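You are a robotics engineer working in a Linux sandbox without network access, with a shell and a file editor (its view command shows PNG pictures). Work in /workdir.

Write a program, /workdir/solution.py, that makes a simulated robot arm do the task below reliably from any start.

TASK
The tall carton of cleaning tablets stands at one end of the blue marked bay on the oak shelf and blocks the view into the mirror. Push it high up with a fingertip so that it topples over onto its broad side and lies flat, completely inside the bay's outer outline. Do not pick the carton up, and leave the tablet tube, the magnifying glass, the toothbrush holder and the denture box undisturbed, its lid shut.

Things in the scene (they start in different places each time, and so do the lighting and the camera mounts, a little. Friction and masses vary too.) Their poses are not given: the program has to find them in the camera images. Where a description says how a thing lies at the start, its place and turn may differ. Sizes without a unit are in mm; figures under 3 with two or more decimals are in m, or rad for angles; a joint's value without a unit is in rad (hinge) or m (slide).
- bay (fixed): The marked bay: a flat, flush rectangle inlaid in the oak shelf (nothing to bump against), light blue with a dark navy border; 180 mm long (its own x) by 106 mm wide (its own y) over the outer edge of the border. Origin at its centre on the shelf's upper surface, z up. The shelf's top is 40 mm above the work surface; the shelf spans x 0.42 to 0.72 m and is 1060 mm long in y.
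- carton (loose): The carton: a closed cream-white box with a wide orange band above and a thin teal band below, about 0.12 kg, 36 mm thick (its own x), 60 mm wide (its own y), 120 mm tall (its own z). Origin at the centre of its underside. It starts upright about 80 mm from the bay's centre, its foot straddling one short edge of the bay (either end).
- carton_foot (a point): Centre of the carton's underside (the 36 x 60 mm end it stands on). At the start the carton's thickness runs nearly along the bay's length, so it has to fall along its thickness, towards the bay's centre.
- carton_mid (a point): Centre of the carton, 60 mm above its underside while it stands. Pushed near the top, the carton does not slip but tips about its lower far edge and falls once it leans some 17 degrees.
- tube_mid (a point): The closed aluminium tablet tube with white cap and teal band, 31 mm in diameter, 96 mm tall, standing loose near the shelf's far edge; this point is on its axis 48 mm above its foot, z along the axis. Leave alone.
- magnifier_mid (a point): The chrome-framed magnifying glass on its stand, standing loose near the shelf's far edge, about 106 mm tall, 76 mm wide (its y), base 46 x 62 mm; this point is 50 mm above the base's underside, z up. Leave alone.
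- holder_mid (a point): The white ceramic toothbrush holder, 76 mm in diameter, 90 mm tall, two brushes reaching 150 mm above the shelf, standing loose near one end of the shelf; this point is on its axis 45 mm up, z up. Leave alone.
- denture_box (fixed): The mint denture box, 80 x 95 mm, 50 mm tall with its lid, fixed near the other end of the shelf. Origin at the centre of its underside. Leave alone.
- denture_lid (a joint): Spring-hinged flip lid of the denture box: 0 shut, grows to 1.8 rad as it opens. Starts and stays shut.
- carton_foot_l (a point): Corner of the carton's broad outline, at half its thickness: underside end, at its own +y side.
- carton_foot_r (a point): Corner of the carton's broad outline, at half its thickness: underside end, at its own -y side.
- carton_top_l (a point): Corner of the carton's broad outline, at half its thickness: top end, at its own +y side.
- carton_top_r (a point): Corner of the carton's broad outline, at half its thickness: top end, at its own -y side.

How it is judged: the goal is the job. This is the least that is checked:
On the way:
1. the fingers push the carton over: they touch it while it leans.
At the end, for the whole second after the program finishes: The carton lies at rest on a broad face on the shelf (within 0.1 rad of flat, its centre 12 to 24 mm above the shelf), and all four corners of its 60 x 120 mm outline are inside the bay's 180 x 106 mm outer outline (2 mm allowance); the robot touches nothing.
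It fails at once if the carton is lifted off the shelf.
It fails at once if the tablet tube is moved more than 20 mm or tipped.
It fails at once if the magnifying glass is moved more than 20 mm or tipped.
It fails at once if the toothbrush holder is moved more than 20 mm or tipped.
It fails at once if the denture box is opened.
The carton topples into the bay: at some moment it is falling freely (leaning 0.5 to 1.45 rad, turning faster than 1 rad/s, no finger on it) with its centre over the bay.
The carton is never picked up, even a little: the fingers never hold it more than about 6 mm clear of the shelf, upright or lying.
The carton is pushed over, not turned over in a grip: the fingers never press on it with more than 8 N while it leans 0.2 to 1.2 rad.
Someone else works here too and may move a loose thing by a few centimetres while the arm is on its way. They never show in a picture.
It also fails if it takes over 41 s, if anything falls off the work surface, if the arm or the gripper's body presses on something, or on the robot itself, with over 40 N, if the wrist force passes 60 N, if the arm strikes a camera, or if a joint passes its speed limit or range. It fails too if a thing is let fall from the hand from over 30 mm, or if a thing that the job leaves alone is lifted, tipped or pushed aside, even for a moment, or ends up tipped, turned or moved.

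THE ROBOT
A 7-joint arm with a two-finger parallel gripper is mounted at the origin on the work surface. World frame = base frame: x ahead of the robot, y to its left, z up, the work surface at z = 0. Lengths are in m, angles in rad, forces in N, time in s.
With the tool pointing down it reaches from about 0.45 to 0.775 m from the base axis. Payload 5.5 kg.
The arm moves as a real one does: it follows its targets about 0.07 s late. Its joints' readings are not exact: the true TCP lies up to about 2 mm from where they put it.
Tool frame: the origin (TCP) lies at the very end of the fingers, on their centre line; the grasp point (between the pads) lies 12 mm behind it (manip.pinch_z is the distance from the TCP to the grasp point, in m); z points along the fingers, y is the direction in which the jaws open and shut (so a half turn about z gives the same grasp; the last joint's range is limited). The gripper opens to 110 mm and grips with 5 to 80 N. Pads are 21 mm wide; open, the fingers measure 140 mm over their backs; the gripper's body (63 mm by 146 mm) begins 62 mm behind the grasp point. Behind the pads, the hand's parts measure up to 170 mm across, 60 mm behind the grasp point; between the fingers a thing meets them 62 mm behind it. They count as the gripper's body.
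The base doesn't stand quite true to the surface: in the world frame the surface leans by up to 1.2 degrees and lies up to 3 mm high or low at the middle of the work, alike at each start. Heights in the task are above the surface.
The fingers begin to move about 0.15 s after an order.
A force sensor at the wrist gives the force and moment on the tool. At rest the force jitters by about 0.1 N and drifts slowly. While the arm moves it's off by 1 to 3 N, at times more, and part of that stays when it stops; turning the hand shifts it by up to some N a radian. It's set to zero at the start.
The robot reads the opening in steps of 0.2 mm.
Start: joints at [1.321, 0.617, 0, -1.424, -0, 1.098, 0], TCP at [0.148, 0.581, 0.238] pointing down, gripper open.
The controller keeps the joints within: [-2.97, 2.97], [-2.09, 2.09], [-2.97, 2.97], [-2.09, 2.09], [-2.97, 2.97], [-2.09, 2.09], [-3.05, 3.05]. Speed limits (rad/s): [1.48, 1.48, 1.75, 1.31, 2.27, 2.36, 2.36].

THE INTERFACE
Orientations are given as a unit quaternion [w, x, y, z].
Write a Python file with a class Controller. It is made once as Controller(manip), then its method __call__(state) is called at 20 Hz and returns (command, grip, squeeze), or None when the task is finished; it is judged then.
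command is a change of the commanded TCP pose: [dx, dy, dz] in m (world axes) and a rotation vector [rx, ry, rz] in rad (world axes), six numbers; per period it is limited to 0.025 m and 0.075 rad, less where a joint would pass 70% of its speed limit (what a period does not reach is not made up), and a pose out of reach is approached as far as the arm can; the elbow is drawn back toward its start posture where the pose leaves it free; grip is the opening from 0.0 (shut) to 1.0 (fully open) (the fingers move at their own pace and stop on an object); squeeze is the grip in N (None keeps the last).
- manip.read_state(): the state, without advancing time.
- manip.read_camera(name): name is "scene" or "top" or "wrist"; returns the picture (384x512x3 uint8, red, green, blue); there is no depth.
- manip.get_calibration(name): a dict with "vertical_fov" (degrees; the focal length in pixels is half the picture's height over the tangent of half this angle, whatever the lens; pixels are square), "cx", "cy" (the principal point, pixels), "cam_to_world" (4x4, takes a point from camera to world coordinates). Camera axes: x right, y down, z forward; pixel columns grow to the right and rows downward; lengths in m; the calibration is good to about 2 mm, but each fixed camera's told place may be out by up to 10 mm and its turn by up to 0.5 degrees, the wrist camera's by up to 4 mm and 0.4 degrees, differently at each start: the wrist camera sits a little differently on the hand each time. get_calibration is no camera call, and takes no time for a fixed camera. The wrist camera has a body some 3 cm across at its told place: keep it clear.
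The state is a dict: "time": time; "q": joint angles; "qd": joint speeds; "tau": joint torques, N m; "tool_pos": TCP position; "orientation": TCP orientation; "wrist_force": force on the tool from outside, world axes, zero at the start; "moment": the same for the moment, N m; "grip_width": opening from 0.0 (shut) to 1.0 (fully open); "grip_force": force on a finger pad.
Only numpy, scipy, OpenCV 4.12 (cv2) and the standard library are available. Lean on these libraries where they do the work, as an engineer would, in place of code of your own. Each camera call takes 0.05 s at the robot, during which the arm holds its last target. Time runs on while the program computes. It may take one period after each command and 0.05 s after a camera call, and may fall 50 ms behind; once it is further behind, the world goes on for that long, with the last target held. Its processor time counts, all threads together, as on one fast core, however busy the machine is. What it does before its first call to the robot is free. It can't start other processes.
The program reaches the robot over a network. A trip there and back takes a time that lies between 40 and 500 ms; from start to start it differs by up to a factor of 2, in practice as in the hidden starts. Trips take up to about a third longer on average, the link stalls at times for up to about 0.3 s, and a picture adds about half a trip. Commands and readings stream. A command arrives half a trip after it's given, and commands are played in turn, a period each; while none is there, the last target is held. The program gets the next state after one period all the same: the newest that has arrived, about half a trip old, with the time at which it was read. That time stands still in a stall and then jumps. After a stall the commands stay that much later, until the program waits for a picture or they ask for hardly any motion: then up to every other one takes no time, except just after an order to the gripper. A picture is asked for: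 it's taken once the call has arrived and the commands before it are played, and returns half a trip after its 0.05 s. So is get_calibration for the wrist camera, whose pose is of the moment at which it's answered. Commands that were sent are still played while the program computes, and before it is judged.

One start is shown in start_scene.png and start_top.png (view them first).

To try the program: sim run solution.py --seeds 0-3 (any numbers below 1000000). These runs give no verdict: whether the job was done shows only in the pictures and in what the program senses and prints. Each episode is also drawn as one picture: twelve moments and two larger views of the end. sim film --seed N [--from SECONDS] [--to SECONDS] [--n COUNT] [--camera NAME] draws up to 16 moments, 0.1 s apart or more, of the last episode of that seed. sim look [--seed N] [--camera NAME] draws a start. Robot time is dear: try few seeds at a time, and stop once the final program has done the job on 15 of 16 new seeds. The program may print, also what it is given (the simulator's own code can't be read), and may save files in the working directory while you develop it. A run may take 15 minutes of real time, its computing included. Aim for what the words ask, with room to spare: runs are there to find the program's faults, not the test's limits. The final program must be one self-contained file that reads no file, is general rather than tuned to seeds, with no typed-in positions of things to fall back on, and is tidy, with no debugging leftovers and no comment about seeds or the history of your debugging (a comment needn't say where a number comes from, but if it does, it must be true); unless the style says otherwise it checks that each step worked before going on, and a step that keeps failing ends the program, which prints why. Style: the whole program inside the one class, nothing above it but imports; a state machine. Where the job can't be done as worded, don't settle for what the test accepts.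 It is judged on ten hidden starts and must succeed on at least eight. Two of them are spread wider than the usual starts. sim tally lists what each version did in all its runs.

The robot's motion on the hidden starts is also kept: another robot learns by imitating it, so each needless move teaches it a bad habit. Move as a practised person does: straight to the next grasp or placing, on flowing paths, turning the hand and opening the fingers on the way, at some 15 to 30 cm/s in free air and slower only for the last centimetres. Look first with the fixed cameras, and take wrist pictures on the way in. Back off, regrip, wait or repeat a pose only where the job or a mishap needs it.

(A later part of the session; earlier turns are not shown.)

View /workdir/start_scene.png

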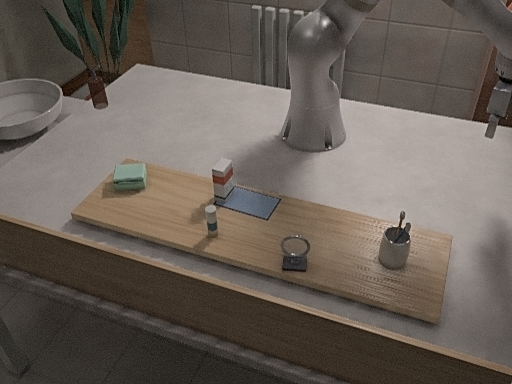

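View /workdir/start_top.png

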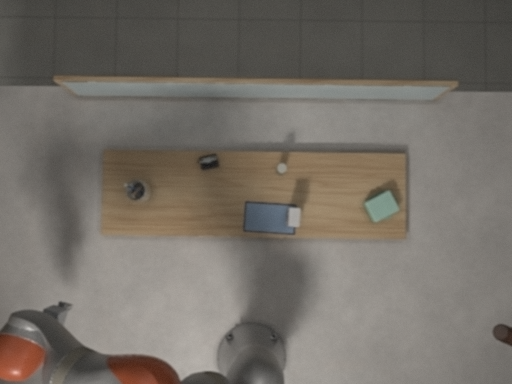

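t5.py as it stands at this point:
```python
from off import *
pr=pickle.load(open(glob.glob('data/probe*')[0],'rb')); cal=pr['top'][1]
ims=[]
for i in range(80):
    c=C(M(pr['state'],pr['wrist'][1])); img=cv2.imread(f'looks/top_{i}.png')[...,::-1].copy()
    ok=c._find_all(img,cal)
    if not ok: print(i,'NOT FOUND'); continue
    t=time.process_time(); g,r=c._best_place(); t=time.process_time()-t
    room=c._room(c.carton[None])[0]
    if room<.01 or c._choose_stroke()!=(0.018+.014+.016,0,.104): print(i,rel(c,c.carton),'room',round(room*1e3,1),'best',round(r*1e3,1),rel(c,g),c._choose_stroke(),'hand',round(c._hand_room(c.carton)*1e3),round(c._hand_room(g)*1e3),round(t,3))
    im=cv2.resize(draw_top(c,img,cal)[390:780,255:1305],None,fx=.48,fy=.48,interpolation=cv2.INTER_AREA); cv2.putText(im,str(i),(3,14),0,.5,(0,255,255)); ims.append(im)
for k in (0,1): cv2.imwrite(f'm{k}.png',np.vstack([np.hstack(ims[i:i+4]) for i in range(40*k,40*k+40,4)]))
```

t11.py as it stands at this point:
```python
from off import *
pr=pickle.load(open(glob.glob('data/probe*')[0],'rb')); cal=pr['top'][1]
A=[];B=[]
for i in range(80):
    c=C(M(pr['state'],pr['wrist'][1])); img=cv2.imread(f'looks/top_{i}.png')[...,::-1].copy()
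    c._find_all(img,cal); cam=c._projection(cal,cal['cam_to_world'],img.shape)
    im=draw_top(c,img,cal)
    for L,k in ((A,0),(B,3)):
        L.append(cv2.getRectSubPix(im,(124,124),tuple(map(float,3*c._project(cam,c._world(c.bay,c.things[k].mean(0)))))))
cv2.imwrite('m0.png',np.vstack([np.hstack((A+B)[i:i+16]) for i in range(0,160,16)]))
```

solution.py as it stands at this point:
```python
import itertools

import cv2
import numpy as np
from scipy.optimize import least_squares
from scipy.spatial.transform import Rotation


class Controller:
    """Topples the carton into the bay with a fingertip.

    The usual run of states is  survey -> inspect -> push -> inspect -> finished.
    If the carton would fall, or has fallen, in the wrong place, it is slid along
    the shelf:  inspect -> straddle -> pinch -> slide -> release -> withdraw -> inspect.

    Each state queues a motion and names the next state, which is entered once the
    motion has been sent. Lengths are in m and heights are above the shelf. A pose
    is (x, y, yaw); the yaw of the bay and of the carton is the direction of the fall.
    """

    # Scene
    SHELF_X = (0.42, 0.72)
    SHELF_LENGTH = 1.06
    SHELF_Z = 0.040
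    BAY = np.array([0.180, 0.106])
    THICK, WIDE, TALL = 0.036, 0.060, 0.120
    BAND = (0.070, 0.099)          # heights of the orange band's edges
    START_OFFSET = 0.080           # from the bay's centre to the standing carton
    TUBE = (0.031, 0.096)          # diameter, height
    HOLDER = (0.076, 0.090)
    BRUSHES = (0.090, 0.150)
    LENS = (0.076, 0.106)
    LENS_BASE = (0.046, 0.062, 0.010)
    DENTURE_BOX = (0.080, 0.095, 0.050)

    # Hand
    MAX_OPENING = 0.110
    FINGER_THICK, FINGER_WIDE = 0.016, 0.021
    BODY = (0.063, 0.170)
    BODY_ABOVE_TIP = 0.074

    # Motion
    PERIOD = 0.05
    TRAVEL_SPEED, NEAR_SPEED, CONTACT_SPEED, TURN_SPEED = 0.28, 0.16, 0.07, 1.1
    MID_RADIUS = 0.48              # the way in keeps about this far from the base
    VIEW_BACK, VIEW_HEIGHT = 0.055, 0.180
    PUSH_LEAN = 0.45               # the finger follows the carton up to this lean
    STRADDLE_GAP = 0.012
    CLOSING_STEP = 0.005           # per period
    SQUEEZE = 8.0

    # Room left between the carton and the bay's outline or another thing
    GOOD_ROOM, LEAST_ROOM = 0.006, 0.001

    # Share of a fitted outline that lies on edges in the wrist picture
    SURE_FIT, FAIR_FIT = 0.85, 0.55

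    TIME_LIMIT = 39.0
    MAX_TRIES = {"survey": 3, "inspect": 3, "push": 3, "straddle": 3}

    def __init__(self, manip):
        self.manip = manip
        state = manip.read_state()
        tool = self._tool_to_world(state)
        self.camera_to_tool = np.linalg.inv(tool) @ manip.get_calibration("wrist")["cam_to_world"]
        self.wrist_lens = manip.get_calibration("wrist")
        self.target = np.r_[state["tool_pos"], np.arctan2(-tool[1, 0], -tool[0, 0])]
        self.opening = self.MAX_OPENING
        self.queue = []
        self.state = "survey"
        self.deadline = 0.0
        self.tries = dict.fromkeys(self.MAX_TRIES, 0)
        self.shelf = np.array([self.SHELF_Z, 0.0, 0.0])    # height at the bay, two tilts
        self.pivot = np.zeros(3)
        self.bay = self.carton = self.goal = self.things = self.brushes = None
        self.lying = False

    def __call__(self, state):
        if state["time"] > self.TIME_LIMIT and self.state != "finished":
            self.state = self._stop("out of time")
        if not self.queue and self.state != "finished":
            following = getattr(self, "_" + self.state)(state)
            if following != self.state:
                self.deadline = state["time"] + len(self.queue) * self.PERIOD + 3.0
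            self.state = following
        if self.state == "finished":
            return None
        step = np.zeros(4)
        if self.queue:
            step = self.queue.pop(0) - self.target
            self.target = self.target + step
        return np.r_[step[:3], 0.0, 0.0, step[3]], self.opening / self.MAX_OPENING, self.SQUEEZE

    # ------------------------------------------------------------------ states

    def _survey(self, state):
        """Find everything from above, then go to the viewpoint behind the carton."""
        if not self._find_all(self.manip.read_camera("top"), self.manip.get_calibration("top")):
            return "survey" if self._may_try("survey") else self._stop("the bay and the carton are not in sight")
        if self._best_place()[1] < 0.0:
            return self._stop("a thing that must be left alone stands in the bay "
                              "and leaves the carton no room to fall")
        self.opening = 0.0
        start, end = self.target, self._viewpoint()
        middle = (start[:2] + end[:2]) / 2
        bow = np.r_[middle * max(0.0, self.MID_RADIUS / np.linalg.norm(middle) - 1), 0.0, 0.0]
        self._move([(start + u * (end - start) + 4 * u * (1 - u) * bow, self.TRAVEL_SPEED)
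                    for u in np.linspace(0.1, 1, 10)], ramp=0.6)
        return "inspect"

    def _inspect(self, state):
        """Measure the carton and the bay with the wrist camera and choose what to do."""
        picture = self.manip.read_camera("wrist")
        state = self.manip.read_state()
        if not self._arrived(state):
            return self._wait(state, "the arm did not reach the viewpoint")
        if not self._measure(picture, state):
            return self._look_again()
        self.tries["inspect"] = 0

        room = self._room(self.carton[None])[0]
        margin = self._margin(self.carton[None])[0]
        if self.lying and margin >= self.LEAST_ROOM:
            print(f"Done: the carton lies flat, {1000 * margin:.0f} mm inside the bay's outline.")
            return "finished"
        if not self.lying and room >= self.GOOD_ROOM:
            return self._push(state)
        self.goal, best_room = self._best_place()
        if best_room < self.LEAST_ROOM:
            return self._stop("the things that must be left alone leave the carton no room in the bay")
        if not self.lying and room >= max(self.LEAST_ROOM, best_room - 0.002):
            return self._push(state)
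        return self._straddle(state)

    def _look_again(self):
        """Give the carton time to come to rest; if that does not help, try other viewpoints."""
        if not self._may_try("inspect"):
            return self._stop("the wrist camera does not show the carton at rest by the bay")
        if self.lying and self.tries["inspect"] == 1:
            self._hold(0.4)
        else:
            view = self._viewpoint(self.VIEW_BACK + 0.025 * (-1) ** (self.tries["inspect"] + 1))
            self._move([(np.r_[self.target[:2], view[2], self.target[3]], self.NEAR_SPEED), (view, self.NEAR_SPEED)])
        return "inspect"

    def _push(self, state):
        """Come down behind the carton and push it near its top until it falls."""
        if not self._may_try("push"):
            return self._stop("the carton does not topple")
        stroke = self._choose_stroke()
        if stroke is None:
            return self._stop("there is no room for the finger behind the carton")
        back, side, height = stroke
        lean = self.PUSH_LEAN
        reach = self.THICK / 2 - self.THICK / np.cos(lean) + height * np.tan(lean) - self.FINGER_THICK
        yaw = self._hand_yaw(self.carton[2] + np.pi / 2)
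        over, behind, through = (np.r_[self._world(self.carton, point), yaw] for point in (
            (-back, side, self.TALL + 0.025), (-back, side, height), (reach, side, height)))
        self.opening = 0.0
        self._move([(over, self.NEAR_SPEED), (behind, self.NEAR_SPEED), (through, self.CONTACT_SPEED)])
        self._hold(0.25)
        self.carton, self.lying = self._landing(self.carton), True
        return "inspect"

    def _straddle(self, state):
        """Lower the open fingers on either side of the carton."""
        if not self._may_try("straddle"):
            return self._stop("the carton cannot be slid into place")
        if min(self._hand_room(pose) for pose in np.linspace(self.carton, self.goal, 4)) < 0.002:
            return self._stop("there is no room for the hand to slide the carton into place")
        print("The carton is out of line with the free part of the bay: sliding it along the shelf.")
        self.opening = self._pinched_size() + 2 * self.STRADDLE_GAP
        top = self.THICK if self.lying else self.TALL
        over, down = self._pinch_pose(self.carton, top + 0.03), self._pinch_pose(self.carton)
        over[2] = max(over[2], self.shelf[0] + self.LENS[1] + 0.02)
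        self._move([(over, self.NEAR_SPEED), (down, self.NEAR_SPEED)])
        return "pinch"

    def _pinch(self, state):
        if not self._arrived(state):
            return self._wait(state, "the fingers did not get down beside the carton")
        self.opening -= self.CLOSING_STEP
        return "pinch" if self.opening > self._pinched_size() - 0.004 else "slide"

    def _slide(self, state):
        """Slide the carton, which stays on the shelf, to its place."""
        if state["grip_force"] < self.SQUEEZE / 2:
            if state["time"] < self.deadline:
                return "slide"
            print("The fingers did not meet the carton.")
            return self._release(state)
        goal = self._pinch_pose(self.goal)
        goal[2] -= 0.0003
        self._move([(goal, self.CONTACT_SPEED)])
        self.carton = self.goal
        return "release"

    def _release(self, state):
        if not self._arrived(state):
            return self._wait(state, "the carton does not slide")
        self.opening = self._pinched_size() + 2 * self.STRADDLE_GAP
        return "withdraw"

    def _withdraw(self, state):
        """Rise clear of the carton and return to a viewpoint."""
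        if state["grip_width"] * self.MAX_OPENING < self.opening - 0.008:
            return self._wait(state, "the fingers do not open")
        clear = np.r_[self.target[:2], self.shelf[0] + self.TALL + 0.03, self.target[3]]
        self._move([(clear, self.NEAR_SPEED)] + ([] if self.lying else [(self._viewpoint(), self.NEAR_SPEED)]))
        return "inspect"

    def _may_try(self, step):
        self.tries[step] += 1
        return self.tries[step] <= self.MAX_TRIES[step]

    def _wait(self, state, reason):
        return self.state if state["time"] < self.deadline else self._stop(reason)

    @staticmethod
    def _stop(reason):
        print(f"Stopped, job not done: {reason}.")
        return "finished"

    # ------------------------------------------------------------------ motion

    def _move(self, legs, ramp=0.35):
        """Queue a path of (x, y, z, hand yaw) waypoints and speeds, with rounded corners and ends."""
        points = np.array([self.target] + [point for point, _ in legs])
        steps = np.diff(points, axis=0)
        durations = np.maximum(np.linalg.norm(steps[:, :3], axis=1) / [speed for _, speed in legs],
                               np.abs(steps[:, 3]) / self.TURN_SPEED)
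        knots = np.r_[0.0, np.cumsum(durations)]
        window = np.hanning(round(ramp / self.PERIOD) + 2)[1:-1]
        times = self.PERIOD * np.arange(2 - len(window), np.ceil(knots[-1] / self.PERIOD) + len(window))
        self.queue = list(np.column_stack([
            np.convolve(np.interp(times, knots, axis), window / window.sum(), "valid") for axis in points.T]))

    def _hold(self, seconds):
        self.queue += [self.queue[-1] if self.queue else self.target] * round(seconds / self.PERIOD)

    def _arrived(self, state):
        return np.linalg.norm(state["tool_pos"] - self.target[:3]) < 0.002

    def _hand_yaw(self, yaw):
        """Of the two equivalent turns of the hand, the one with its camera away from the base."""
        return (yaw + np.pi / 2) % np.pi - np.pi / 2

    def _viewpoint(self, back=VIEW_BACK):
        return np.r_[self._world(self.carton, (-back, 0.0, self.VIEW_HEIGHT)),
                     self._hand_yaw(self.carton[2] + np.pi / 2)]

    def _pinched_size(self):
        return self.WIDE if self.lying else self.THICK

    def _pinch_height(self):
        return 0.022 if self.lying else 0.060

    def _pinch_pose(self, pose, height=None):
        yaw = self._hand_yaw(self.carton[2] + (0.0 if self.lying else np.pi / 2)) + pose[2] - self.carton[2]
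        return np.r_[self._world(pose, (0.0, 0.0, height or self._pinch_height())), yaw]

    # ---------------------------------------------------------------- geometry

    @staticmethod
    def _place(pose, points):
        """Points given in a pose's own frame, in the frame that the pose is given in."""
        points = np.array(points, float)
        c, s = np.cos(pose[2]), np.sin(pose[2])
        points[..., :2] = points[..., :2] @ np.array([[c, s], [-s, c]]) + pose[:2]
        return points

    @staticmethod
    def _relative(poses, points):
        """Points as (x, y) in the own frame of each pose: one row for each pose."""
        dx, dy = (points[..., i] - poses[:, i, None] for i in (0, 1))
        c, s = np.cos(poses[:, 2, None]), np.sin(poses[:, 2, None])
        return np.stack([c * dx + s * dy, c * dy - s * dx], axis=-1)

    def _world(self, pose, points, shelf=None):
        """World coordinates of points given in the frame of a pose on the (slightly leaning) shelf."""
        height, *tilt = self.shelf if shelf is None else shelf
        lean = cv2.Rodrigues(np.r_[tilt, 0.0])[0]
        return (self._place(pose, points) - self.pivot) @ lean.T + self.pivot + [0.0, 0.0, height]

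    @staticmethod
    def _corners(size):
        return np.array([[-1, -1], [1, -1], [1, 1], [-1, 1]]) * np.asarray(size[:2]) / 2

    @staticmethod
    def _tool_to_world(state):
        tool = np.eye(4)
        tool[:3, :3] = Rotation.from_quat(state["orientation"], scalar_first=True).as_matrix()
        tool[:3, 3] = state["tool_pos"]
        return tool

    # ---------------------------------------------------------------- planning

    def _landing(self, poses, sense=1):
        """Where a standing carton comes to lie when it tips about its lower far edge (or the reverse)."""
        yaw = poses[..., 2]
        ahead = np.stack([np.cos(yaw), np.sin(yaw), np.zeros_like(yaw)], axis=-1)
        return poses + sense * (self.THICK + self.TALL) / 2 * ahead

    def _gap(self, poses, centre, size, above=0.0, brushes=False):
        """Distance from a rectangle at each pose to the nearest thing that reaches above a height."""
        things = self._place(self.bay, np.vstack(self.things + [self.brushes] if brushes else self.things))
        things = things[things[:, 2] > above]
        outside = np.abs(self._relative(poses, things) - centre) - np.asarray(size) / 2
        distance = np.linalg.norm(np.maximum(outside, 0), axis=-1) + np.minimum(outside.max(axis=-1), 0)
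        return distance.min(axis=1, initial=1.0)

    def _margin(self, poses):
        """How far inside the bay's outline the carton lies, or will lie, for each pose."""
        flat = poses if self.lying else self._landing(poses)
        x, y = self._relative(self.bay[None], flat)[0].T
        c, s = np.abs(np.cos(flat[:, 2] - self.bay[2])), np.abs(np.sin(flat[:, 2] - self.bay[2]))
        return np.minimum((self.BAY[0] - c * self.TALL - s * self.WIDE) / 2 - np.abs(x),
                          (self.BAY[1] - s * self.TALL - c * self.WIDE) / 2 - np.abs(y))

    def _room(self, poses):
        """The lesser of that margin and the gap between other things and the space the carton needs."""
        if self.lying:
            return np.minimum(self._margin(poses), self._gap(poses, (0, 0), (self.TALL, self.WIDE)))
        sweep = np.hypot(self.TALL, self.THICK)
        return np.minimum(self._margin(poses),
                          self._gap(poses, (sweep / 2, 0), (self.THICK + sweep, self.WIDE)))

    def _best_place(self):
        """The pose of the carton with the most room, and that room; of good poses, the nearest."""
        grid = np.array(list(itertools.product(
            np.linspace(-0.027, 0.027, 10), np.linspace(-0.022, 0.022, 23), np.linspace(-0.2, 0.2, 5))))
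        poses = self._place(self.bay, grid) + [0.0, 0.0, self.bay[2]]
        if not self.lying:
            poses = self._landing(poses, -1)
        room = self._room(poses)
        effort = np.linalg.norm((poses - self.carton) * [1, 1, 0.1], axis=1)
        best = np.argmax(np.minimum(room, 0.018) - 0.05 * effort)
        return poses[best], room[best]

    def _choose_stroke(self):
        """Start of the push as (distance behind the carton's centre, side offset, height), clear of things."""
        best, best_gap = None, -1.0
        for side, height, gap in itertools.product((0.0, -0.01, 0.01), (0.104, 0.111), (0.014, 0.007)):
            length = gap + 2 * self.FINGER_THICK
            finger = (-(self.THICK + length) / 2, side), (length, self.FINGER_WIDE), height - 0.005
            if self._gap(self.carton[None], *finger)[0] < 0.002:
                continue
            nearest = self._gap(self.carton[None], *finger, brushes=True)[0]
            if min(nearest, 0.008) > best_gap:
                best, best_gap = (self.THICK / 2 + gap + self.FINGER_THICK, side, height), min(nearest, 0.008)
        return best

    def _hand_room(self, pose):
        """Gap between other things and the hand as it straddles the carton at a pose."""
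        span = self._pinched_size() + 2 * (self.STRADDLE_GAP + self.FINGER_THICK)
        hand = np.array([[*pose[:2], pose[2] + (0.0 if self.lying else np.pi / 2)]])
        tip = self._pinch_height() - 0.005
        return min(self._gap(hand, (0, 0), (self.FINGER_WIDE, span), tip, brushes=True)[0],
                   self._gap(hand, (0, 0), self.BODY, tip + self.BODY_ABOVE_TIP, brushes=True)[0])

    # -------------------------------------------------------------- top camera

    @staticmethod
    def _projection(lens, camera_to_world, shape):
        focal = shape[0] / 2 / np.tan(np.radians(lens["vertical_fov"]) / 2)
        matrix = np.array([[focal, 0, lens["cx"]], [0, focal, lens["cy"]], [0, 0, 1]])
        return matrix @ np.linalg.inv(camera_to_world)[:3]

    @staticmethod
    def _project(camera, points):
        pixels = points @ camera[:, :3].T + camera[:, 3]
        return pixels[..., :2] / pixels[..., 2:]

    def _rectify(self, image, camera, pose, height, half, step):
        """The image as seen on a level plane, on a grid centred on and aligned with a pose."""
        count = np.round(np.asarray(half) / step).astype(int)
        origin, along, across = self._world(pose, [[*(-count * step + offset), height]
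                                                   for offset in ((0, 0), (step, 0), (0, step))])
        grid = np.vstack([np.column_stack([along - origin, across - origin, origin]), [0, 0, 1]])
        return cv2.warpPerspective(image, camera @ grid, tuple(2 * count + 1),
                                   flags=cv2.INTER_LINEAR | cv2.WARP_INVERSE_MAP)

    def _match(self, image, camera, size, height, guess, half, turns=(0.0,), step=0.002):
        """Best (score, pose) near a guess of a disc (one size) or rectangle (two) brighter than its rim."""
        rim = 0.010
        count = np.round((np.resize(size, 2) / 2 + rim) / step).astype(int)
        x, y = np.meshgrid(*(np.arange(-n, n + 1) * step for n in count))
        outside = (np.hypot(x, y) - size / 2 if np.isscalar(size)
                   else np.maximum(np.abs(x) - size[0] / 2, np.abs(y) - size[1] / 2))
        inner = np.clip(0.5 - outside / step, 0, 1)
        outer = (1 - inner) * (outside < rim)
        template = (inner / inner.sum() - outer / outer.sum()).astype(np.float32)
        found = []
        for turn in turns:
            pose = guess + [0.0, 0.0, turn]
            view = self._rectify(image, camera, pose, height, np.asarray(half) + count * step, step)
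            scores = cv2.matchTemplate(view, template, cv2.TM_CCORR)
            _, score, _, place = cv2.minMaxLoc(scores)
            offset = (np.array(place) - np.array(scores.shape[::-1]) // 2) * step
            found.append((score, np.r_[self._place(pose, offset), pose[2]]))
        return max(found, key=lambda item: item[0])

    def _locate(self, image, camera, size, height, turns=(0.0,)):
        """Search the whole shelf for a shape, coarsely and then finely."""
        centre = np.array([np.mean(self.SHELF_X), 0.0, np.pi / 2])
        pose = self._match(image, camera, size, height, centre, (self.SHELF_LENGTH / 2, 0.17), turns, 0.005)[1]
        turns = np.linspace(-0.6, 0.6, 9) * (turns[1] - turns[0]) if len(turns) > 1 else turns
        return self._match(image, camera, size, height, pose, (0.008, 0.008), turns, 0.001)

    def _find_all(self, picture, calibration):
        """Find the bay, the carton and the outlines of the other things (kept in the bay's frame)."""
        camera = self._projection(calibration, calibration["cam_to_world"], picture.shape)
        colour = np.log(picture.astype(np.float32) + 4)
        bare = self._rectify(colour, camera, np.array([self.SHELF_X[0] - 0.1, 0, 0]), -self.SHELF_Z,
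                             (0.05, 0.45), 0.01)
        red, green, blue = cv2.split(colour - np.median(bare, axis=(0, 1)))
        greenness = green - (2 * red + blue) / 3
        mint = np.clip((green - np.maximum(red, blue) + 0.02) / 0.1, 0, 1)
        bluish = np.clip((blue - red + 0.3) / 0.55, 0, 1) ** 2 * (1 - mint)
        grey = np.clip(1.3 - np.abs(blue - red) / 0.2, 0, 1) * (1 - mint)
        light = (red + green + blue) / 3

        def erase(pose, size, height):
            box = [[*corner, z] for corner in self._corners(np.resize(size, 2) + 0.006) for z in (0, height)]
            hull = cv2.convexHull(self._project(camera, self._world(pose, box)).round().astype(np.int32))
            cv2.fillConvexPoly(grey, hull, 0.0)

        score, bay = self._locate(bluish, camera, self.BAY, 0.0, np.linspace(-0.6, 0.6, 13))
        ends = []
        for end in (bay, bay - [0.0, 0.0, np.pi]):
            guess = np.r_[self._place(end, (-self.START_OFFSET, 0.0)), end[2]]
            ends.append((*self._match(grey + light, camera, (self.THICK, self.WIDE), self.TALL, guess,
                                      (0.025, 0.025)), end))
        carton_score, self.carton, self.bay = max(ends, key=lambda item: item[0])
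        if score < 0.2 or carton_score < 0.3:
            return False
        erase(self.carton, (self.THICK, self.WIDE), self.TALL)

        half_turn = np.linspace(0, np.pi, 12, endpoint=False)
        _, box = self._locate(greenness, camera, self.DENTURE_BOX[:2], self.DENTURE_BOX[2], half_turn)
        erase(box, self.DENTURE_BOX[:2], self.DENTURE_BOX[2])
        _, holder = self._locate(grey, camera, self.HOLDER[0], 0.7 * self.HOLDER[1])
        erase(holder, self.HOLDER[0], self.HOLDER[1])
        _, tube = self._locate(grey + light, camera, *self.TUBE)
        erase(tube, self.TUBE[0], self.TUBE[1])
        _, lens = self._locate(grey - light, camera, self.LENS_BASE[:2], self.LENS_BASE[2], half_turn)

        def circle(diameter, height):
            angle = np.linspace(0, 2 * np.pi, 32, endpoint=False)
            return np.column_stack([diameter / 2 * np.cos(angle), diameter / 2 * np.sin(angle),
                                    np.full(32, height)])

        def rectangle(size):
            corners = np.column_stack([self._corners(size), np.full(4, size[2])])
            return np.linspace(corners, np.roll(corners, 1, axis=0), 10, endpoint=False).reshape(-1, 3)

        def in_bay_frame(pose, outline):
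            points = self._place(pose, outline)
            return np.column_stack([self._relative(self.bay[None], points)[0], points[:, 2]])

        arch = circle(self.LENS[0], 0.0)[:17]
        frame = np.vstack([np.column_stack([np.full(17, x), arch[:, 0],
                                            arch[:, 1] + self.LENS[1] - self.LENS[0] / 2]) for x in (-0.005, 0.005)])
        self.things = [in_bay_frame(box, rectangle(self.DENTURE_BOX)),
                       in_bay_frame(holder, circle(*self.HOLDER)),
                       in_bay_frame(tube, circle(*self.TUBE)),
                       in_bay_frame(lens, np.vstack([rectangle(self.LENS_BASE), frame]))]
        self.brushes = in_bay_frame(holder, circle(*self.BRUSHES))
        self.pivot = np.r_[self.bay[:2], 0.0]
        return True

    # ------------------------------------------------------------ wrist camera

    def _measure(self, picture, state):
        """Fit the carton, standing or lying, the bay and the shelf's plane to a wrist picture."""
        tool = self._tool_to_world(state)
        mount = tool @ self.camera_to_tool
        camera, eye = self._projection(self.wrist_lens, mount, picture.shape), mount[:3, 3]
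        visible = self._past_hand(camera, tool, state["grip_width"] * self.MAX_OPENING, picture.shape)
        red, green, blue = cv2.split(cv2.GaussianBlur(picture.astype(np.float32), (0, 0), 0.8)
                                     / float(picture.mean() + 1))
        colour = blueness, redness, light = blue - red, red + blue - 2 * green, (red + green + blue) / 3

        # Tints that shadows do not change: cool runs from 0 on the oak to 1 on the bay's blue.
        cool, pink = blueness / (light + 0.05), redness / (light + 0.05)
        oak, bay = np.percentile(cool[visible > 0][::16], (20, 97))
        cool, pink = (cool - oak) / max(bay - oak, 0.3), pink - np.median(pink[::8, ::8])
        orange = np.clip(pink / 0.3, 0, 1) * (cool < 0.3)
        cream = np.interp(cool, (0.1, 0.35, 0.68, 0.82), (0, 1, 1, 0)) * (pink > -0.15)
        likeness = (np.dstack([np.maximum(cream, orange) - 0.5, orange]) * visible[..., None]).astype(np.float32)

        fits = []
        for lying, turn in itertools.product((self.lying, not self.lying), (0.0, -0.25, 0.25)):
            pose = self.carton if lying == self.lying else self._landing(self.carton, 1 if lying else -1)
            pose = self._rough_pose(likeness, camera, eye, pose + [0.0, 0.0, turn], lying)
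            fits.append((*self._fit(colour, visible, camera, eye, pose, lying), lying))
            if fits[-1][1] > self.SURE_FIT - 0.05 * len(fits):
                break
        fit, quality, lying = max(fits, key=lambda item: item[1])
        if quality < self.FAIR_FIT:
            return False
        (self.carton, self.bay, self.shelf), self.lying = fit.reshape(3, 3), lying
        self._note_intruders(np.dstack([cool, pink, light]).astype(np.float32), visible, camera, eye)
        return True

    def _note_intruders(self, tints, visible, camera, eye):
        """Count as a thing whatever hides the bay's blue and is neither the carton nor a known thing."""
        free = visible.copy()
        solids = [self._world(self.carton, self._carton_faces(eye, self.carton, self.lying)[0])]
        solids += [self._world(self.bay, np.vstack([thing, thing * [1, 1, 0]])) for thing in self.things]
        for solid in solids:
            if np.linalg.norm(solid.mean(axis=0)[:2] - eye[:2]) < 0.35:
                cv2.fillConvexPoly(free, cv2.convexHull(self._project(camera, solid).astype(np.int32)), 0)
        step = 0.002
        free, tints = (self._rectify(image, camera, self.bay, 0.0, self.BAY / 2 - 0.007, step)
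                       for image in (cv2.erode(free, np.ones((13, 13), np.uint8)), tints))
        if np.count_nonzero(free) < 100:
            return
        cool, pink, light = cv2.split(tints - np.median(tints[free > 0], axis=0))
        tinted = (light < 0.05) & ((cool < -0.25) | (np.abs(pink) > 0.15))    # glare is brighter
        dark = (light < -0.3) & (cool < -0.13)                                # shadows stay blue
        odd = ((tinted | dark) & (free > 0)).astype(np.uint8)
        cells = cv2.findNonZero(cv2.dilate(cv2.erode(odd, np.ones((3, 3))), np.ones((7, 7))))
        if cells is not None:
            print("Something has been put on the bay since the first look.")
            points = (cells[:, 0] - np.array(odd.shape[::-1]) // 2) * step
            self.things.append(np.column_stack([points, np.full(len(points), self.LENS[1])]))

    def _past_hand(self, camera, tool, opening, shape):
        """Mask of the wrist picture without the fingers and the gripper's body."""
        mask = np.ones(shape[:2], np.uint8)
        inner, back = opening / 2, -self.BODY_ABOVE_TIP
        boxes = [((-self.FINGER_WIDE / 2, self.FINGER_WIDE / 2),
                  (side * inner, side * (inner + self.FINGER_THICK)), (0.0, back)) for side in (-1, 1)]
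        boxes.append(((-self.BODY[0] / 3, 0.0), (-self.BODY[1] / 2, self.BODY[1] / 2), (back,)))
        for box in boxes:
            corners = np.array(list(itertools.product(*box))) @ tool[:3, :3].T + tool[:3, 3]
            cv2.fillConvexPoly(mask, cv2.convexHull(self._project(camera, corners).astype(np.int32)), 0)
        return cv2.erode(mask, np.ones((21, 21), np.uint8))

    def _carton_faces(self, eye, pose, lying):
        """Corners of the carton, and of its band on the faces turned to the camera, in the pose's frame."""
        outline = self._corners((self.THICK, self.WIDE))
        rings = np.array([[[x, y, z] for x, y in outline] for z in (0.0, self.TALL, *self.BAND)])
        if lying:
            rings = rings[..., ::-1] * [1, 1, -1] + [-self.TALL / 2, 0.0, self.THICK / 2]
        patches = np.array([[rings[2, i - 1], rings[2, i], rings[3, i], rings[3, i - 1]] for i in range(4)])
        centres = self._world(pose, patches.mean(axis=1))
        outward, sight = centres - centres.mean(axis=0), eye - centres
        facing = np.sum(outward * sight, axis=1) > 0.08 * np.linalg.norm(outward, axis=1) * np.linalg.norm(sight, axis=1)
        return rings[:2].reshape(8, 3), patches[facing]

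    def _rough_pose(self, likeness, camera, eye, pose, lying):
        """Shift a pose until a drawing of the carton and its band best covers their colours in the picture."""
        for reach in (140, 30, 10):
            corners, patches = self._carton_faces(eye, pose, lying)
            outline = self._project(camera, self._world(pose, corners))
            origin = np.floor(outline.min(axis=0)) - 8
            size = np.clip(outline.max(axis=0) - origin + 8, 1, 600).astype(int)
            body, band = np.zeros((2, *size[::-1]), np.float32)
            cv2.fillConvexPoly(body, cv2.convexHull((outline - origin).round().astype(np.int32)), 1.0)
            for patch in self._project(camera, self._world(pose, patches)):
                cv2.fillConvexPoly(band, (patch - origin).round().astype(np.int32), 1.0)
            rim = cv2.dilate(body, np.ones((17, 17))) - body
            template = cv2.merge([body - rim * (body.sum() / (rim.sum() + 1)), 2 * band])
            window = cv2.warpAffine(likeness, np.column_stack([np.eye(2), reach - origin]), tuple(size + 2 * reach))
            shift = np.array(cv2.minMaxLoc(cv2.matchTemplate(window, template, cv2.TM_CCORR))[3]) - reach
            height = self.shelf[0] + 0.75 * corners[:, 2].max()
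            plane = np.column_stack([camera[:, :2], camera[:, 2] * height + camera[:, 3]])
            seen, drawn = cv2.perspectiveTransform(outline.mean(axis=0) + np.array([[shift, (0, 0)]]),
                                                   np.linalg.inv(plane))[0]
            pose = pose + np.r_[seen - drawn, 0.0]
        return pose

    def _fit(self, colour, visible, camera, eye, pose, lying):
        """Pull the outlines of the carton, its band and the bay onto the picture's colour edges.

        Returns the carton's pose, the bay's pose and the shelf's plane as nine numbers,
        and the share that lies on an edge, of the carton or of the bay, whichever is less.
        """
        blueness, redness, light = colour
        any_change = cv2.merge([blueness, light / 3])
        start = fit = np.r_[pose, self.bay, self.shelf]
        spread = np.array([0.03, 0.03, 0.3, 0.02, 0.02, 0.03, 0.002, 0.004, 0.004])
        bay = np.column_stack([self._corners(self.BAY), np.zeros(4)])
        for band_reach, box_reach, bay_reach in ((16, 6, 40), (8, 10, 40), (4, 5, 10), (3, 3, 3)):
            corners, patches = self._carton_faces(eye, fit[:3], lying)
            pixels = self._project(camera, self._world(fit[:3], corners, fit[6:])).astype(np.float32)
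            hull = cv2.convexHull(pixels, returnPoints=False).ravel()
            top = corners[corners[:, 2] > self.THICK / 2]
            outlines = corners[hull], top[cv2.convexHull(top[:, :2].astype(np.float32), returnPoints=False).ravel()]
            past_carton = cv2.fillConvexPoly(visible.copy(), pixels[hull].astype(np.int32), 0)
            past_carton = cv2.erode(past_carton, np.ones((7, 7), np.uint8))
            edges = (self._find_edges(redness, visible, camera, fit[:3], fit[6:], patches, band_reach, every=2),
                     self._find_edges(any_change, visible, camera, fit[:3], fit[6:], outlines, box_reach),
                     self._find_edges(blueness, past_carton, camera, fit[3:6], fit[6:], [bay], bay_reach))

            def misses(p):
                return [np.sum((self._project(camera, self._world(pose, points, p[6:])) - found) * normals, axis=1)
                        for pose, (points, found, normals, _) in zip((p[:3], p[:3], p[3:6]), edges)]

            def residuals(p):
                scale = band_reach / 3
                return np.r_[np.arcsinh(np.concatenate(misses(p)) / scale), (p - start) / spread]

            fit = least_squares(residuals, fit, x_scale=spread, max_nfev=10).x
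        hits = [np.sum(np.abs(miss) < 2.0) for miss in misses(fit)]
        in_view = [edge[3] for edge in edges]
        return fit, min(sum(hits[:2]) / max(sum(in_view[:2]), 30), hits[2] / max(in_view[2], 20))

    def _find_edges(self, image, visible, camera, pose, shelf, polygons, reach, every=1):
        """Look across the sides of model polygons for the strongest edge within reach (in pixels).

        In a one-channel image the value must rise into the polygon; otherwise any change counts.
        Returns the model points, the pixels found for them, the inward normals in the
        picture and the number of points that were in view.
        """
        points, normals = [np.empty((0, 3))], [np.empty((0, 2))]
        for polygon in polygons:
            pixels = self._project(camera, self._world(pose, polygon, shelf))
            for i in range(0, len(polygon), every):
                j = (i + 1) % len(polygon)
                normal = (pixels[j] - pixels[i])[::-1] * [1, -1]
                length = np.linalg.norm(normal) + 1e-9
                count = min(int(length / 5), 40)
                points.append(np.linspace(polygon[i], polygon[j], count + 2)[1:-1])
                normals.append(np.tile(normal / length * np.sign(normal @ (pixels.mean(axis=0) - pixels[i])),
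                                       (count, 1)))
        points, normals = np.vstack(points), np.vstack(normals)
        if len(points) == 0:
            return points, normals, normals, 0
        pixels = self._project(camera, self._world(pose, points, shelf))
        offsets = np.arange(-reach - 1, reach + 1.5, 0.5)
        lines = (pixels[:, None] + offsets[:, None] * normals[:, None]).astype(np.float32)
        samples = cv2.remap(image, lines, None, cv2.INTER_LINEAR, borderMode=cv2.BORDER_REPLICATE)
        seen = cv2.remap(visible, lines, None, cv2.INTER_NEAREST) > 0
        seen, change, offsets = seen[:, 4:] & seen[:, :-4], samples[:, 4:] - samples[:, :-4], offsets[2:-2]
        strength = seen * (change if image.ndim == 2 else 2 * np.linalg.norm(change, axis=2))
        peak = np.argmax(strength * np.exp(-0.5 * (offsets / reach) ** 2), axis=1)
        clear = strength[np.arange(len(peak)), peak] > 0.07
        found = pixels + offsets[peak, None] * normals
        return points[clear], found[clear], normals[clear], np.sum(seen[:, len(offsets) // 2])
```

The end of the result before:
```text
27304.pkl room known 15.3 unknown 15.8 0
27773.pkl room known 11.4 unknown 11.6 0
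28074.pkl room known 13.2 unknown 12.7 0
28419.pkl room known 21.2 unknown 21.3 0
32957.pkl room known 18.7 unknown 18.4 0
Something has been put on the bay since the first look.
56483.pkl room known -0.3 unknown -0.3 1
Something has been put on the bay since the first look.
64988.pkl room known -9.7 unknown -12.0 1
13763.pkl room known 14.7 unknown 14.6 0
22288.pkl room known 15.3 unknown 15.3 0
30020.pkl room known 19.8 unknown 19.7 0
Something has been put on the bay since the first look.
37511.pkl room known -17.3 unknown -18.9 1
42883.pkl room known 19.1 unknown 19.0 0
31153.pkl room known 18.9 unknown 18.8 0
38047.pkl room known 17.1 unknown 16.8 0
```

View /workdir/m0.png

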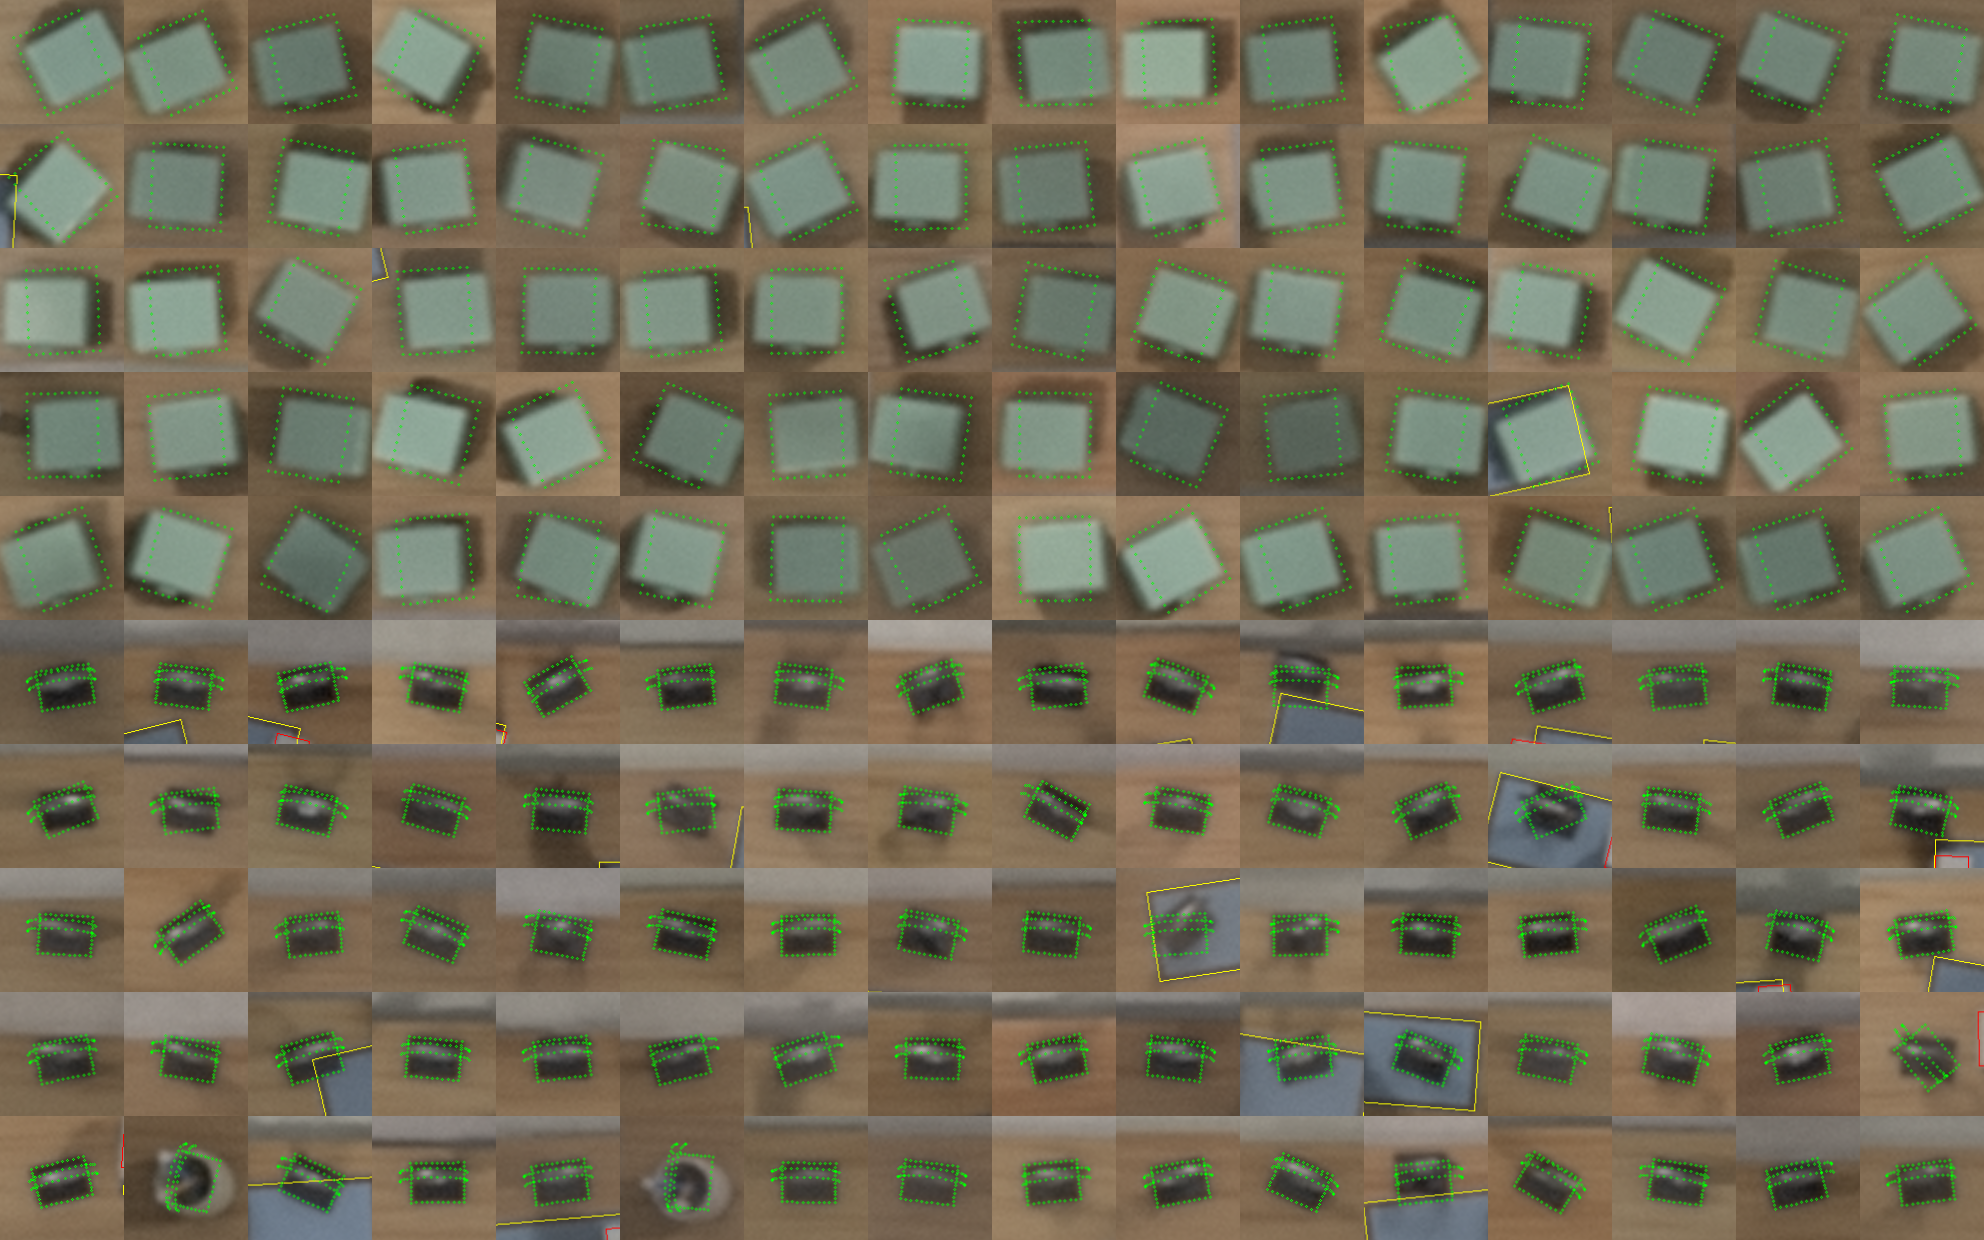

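```bash
cd /workdir; python3 - <<'E'
s=open('solution.py').read()
s=s.replace("DENTURE_BOX = (0.080, 0.095, 0.050)","DENTURE_BOX = (0.098, 0.098, 0.050)    # a square that holds it, latch included")
s=s.replace("self._locate(greenness, camera, self.DENTURE_BOX[:2], self.DENTURE_BOX[2], half_turn)","self._locate(greenness, camera, self.DENTURE_BOX[:2], self.DENTURE_BOX[2] / 2, half_turn[:6])")
s=s.replace('''        light = (red + green + blue) / 3

        def erase''','''        light = (red + green + blue) / 3
        centre = np.array([np.mean(self.SHELF_X), 0.0, 0.0])
        light -= np.median(self._rectify(light, camera, centre, 0.0, (0.12, 0.45), 0.01))

        def erase''')
s=s.replace("            cv2.fillConvexPoly(grey, hull, 0.0)\n","            for image in (grey, light):\n                cv2.fillConvexPoly(image, hull, 0.0)\n")
open('solution.py','w').write(s)
E
sed -i 's/A=\[\];B=\[\]/A=[];B=[];D=[];E=[]/; s/((A,0),(B,3))/((A,0),(B,3),(D,1),(E,2))/; s/(A+B)\[i:i+16\]) for i in range(0,160,16)/(A+B+D+E)[i:i+20]) for i in range(0,320,20)/' t11.py; python3 t11.py; OMP_NUM_THREADS=1 python3 t5.py; python3 t11.py
```

View /workdir/m0.png

```text
14 [-82.  -4.   0.] room -28.8 best -1.8 [-104.6   10.2    5.7] (0.048, 0.0, 0.104) hand 41 16 0.017
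24 [-78.   2.   0.] room -17.2 best 3.0 [-75. -20.   0.] (0.048, 0.0, 0.104) hand 31 41 0.017
28 [-84.   2.   0.] room -29.8 best -10.3 [-103.4    6.5   11.5] (0.048, 0.0, 0.104) hand 40 62 0.017
37 [-82.   4.   0.] room -9.3 best 9.0 [-99. -12.   0.] (0.048, 0.0, 0.104) hand 32 46 0.016
41 [-78.   0.   0.] room -29.4 best -11.1 [-103.4    6.5   11.5] (0.048, 0.0, 0.104) hand 53 78 0.016
43 [-84.  -4.   0.] room 19.0 best 19.0 [-81.  -4.   0.] (0.040999999999999995, 0.01, 0.104) hand -30 -30 0.016
50 [-82.   4.   0.] room 6.2 best 13.0 [-93.  10.   0.] (0.048, 0.0, 0.104) hand 73 63 0.016
52 [-80.   4.   0.] room -18.5 best 3.5 [-81. -18.   0.] (0.048, 0.0, 0.104) hand 20 35 0.016
56 [-80.  -2.   0.] room -4.0 best 10.0 [-81.  12.   0.] (0.048, 0.0, 0.104) hand 37 47 0.016
58 [-82.  -4.   0.] room -20.1 best -2.1 [-81. -22.   0.] (0.048, 0.0, 0.104) hand 19 34 0.016
59 [-84.  -6.   0.] room -29.7 best -18.0 [-103.4   -6.5  -11.5] (0.048, 0.0, 0.104) hand 27 47 0.015
60 [-84.  -2.   0.] room -27.7 best -25.3 [-80.6  -2.2  -5.7] (0.048, 0.0, 0.104) hand 114 112 0.017
66 [-84.   6.   0.] room -20.6 best 3.1 [-86.6  -6.2  -5.7] (0.048, 0.0, 0.104) hand 49 65 0.015
78 [-84.   0.   0.] room -29.4 best -4.8 [-56.6 -29.8   5.7] (0.048, 0.0, 0.104) hand 14 15 0.016
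79 [-90.  -6.   0.] room -7.4 best 4.6 [-87. -18.   0.] (0.048, 0.0, 0.104) hand 46 50 0.016
```

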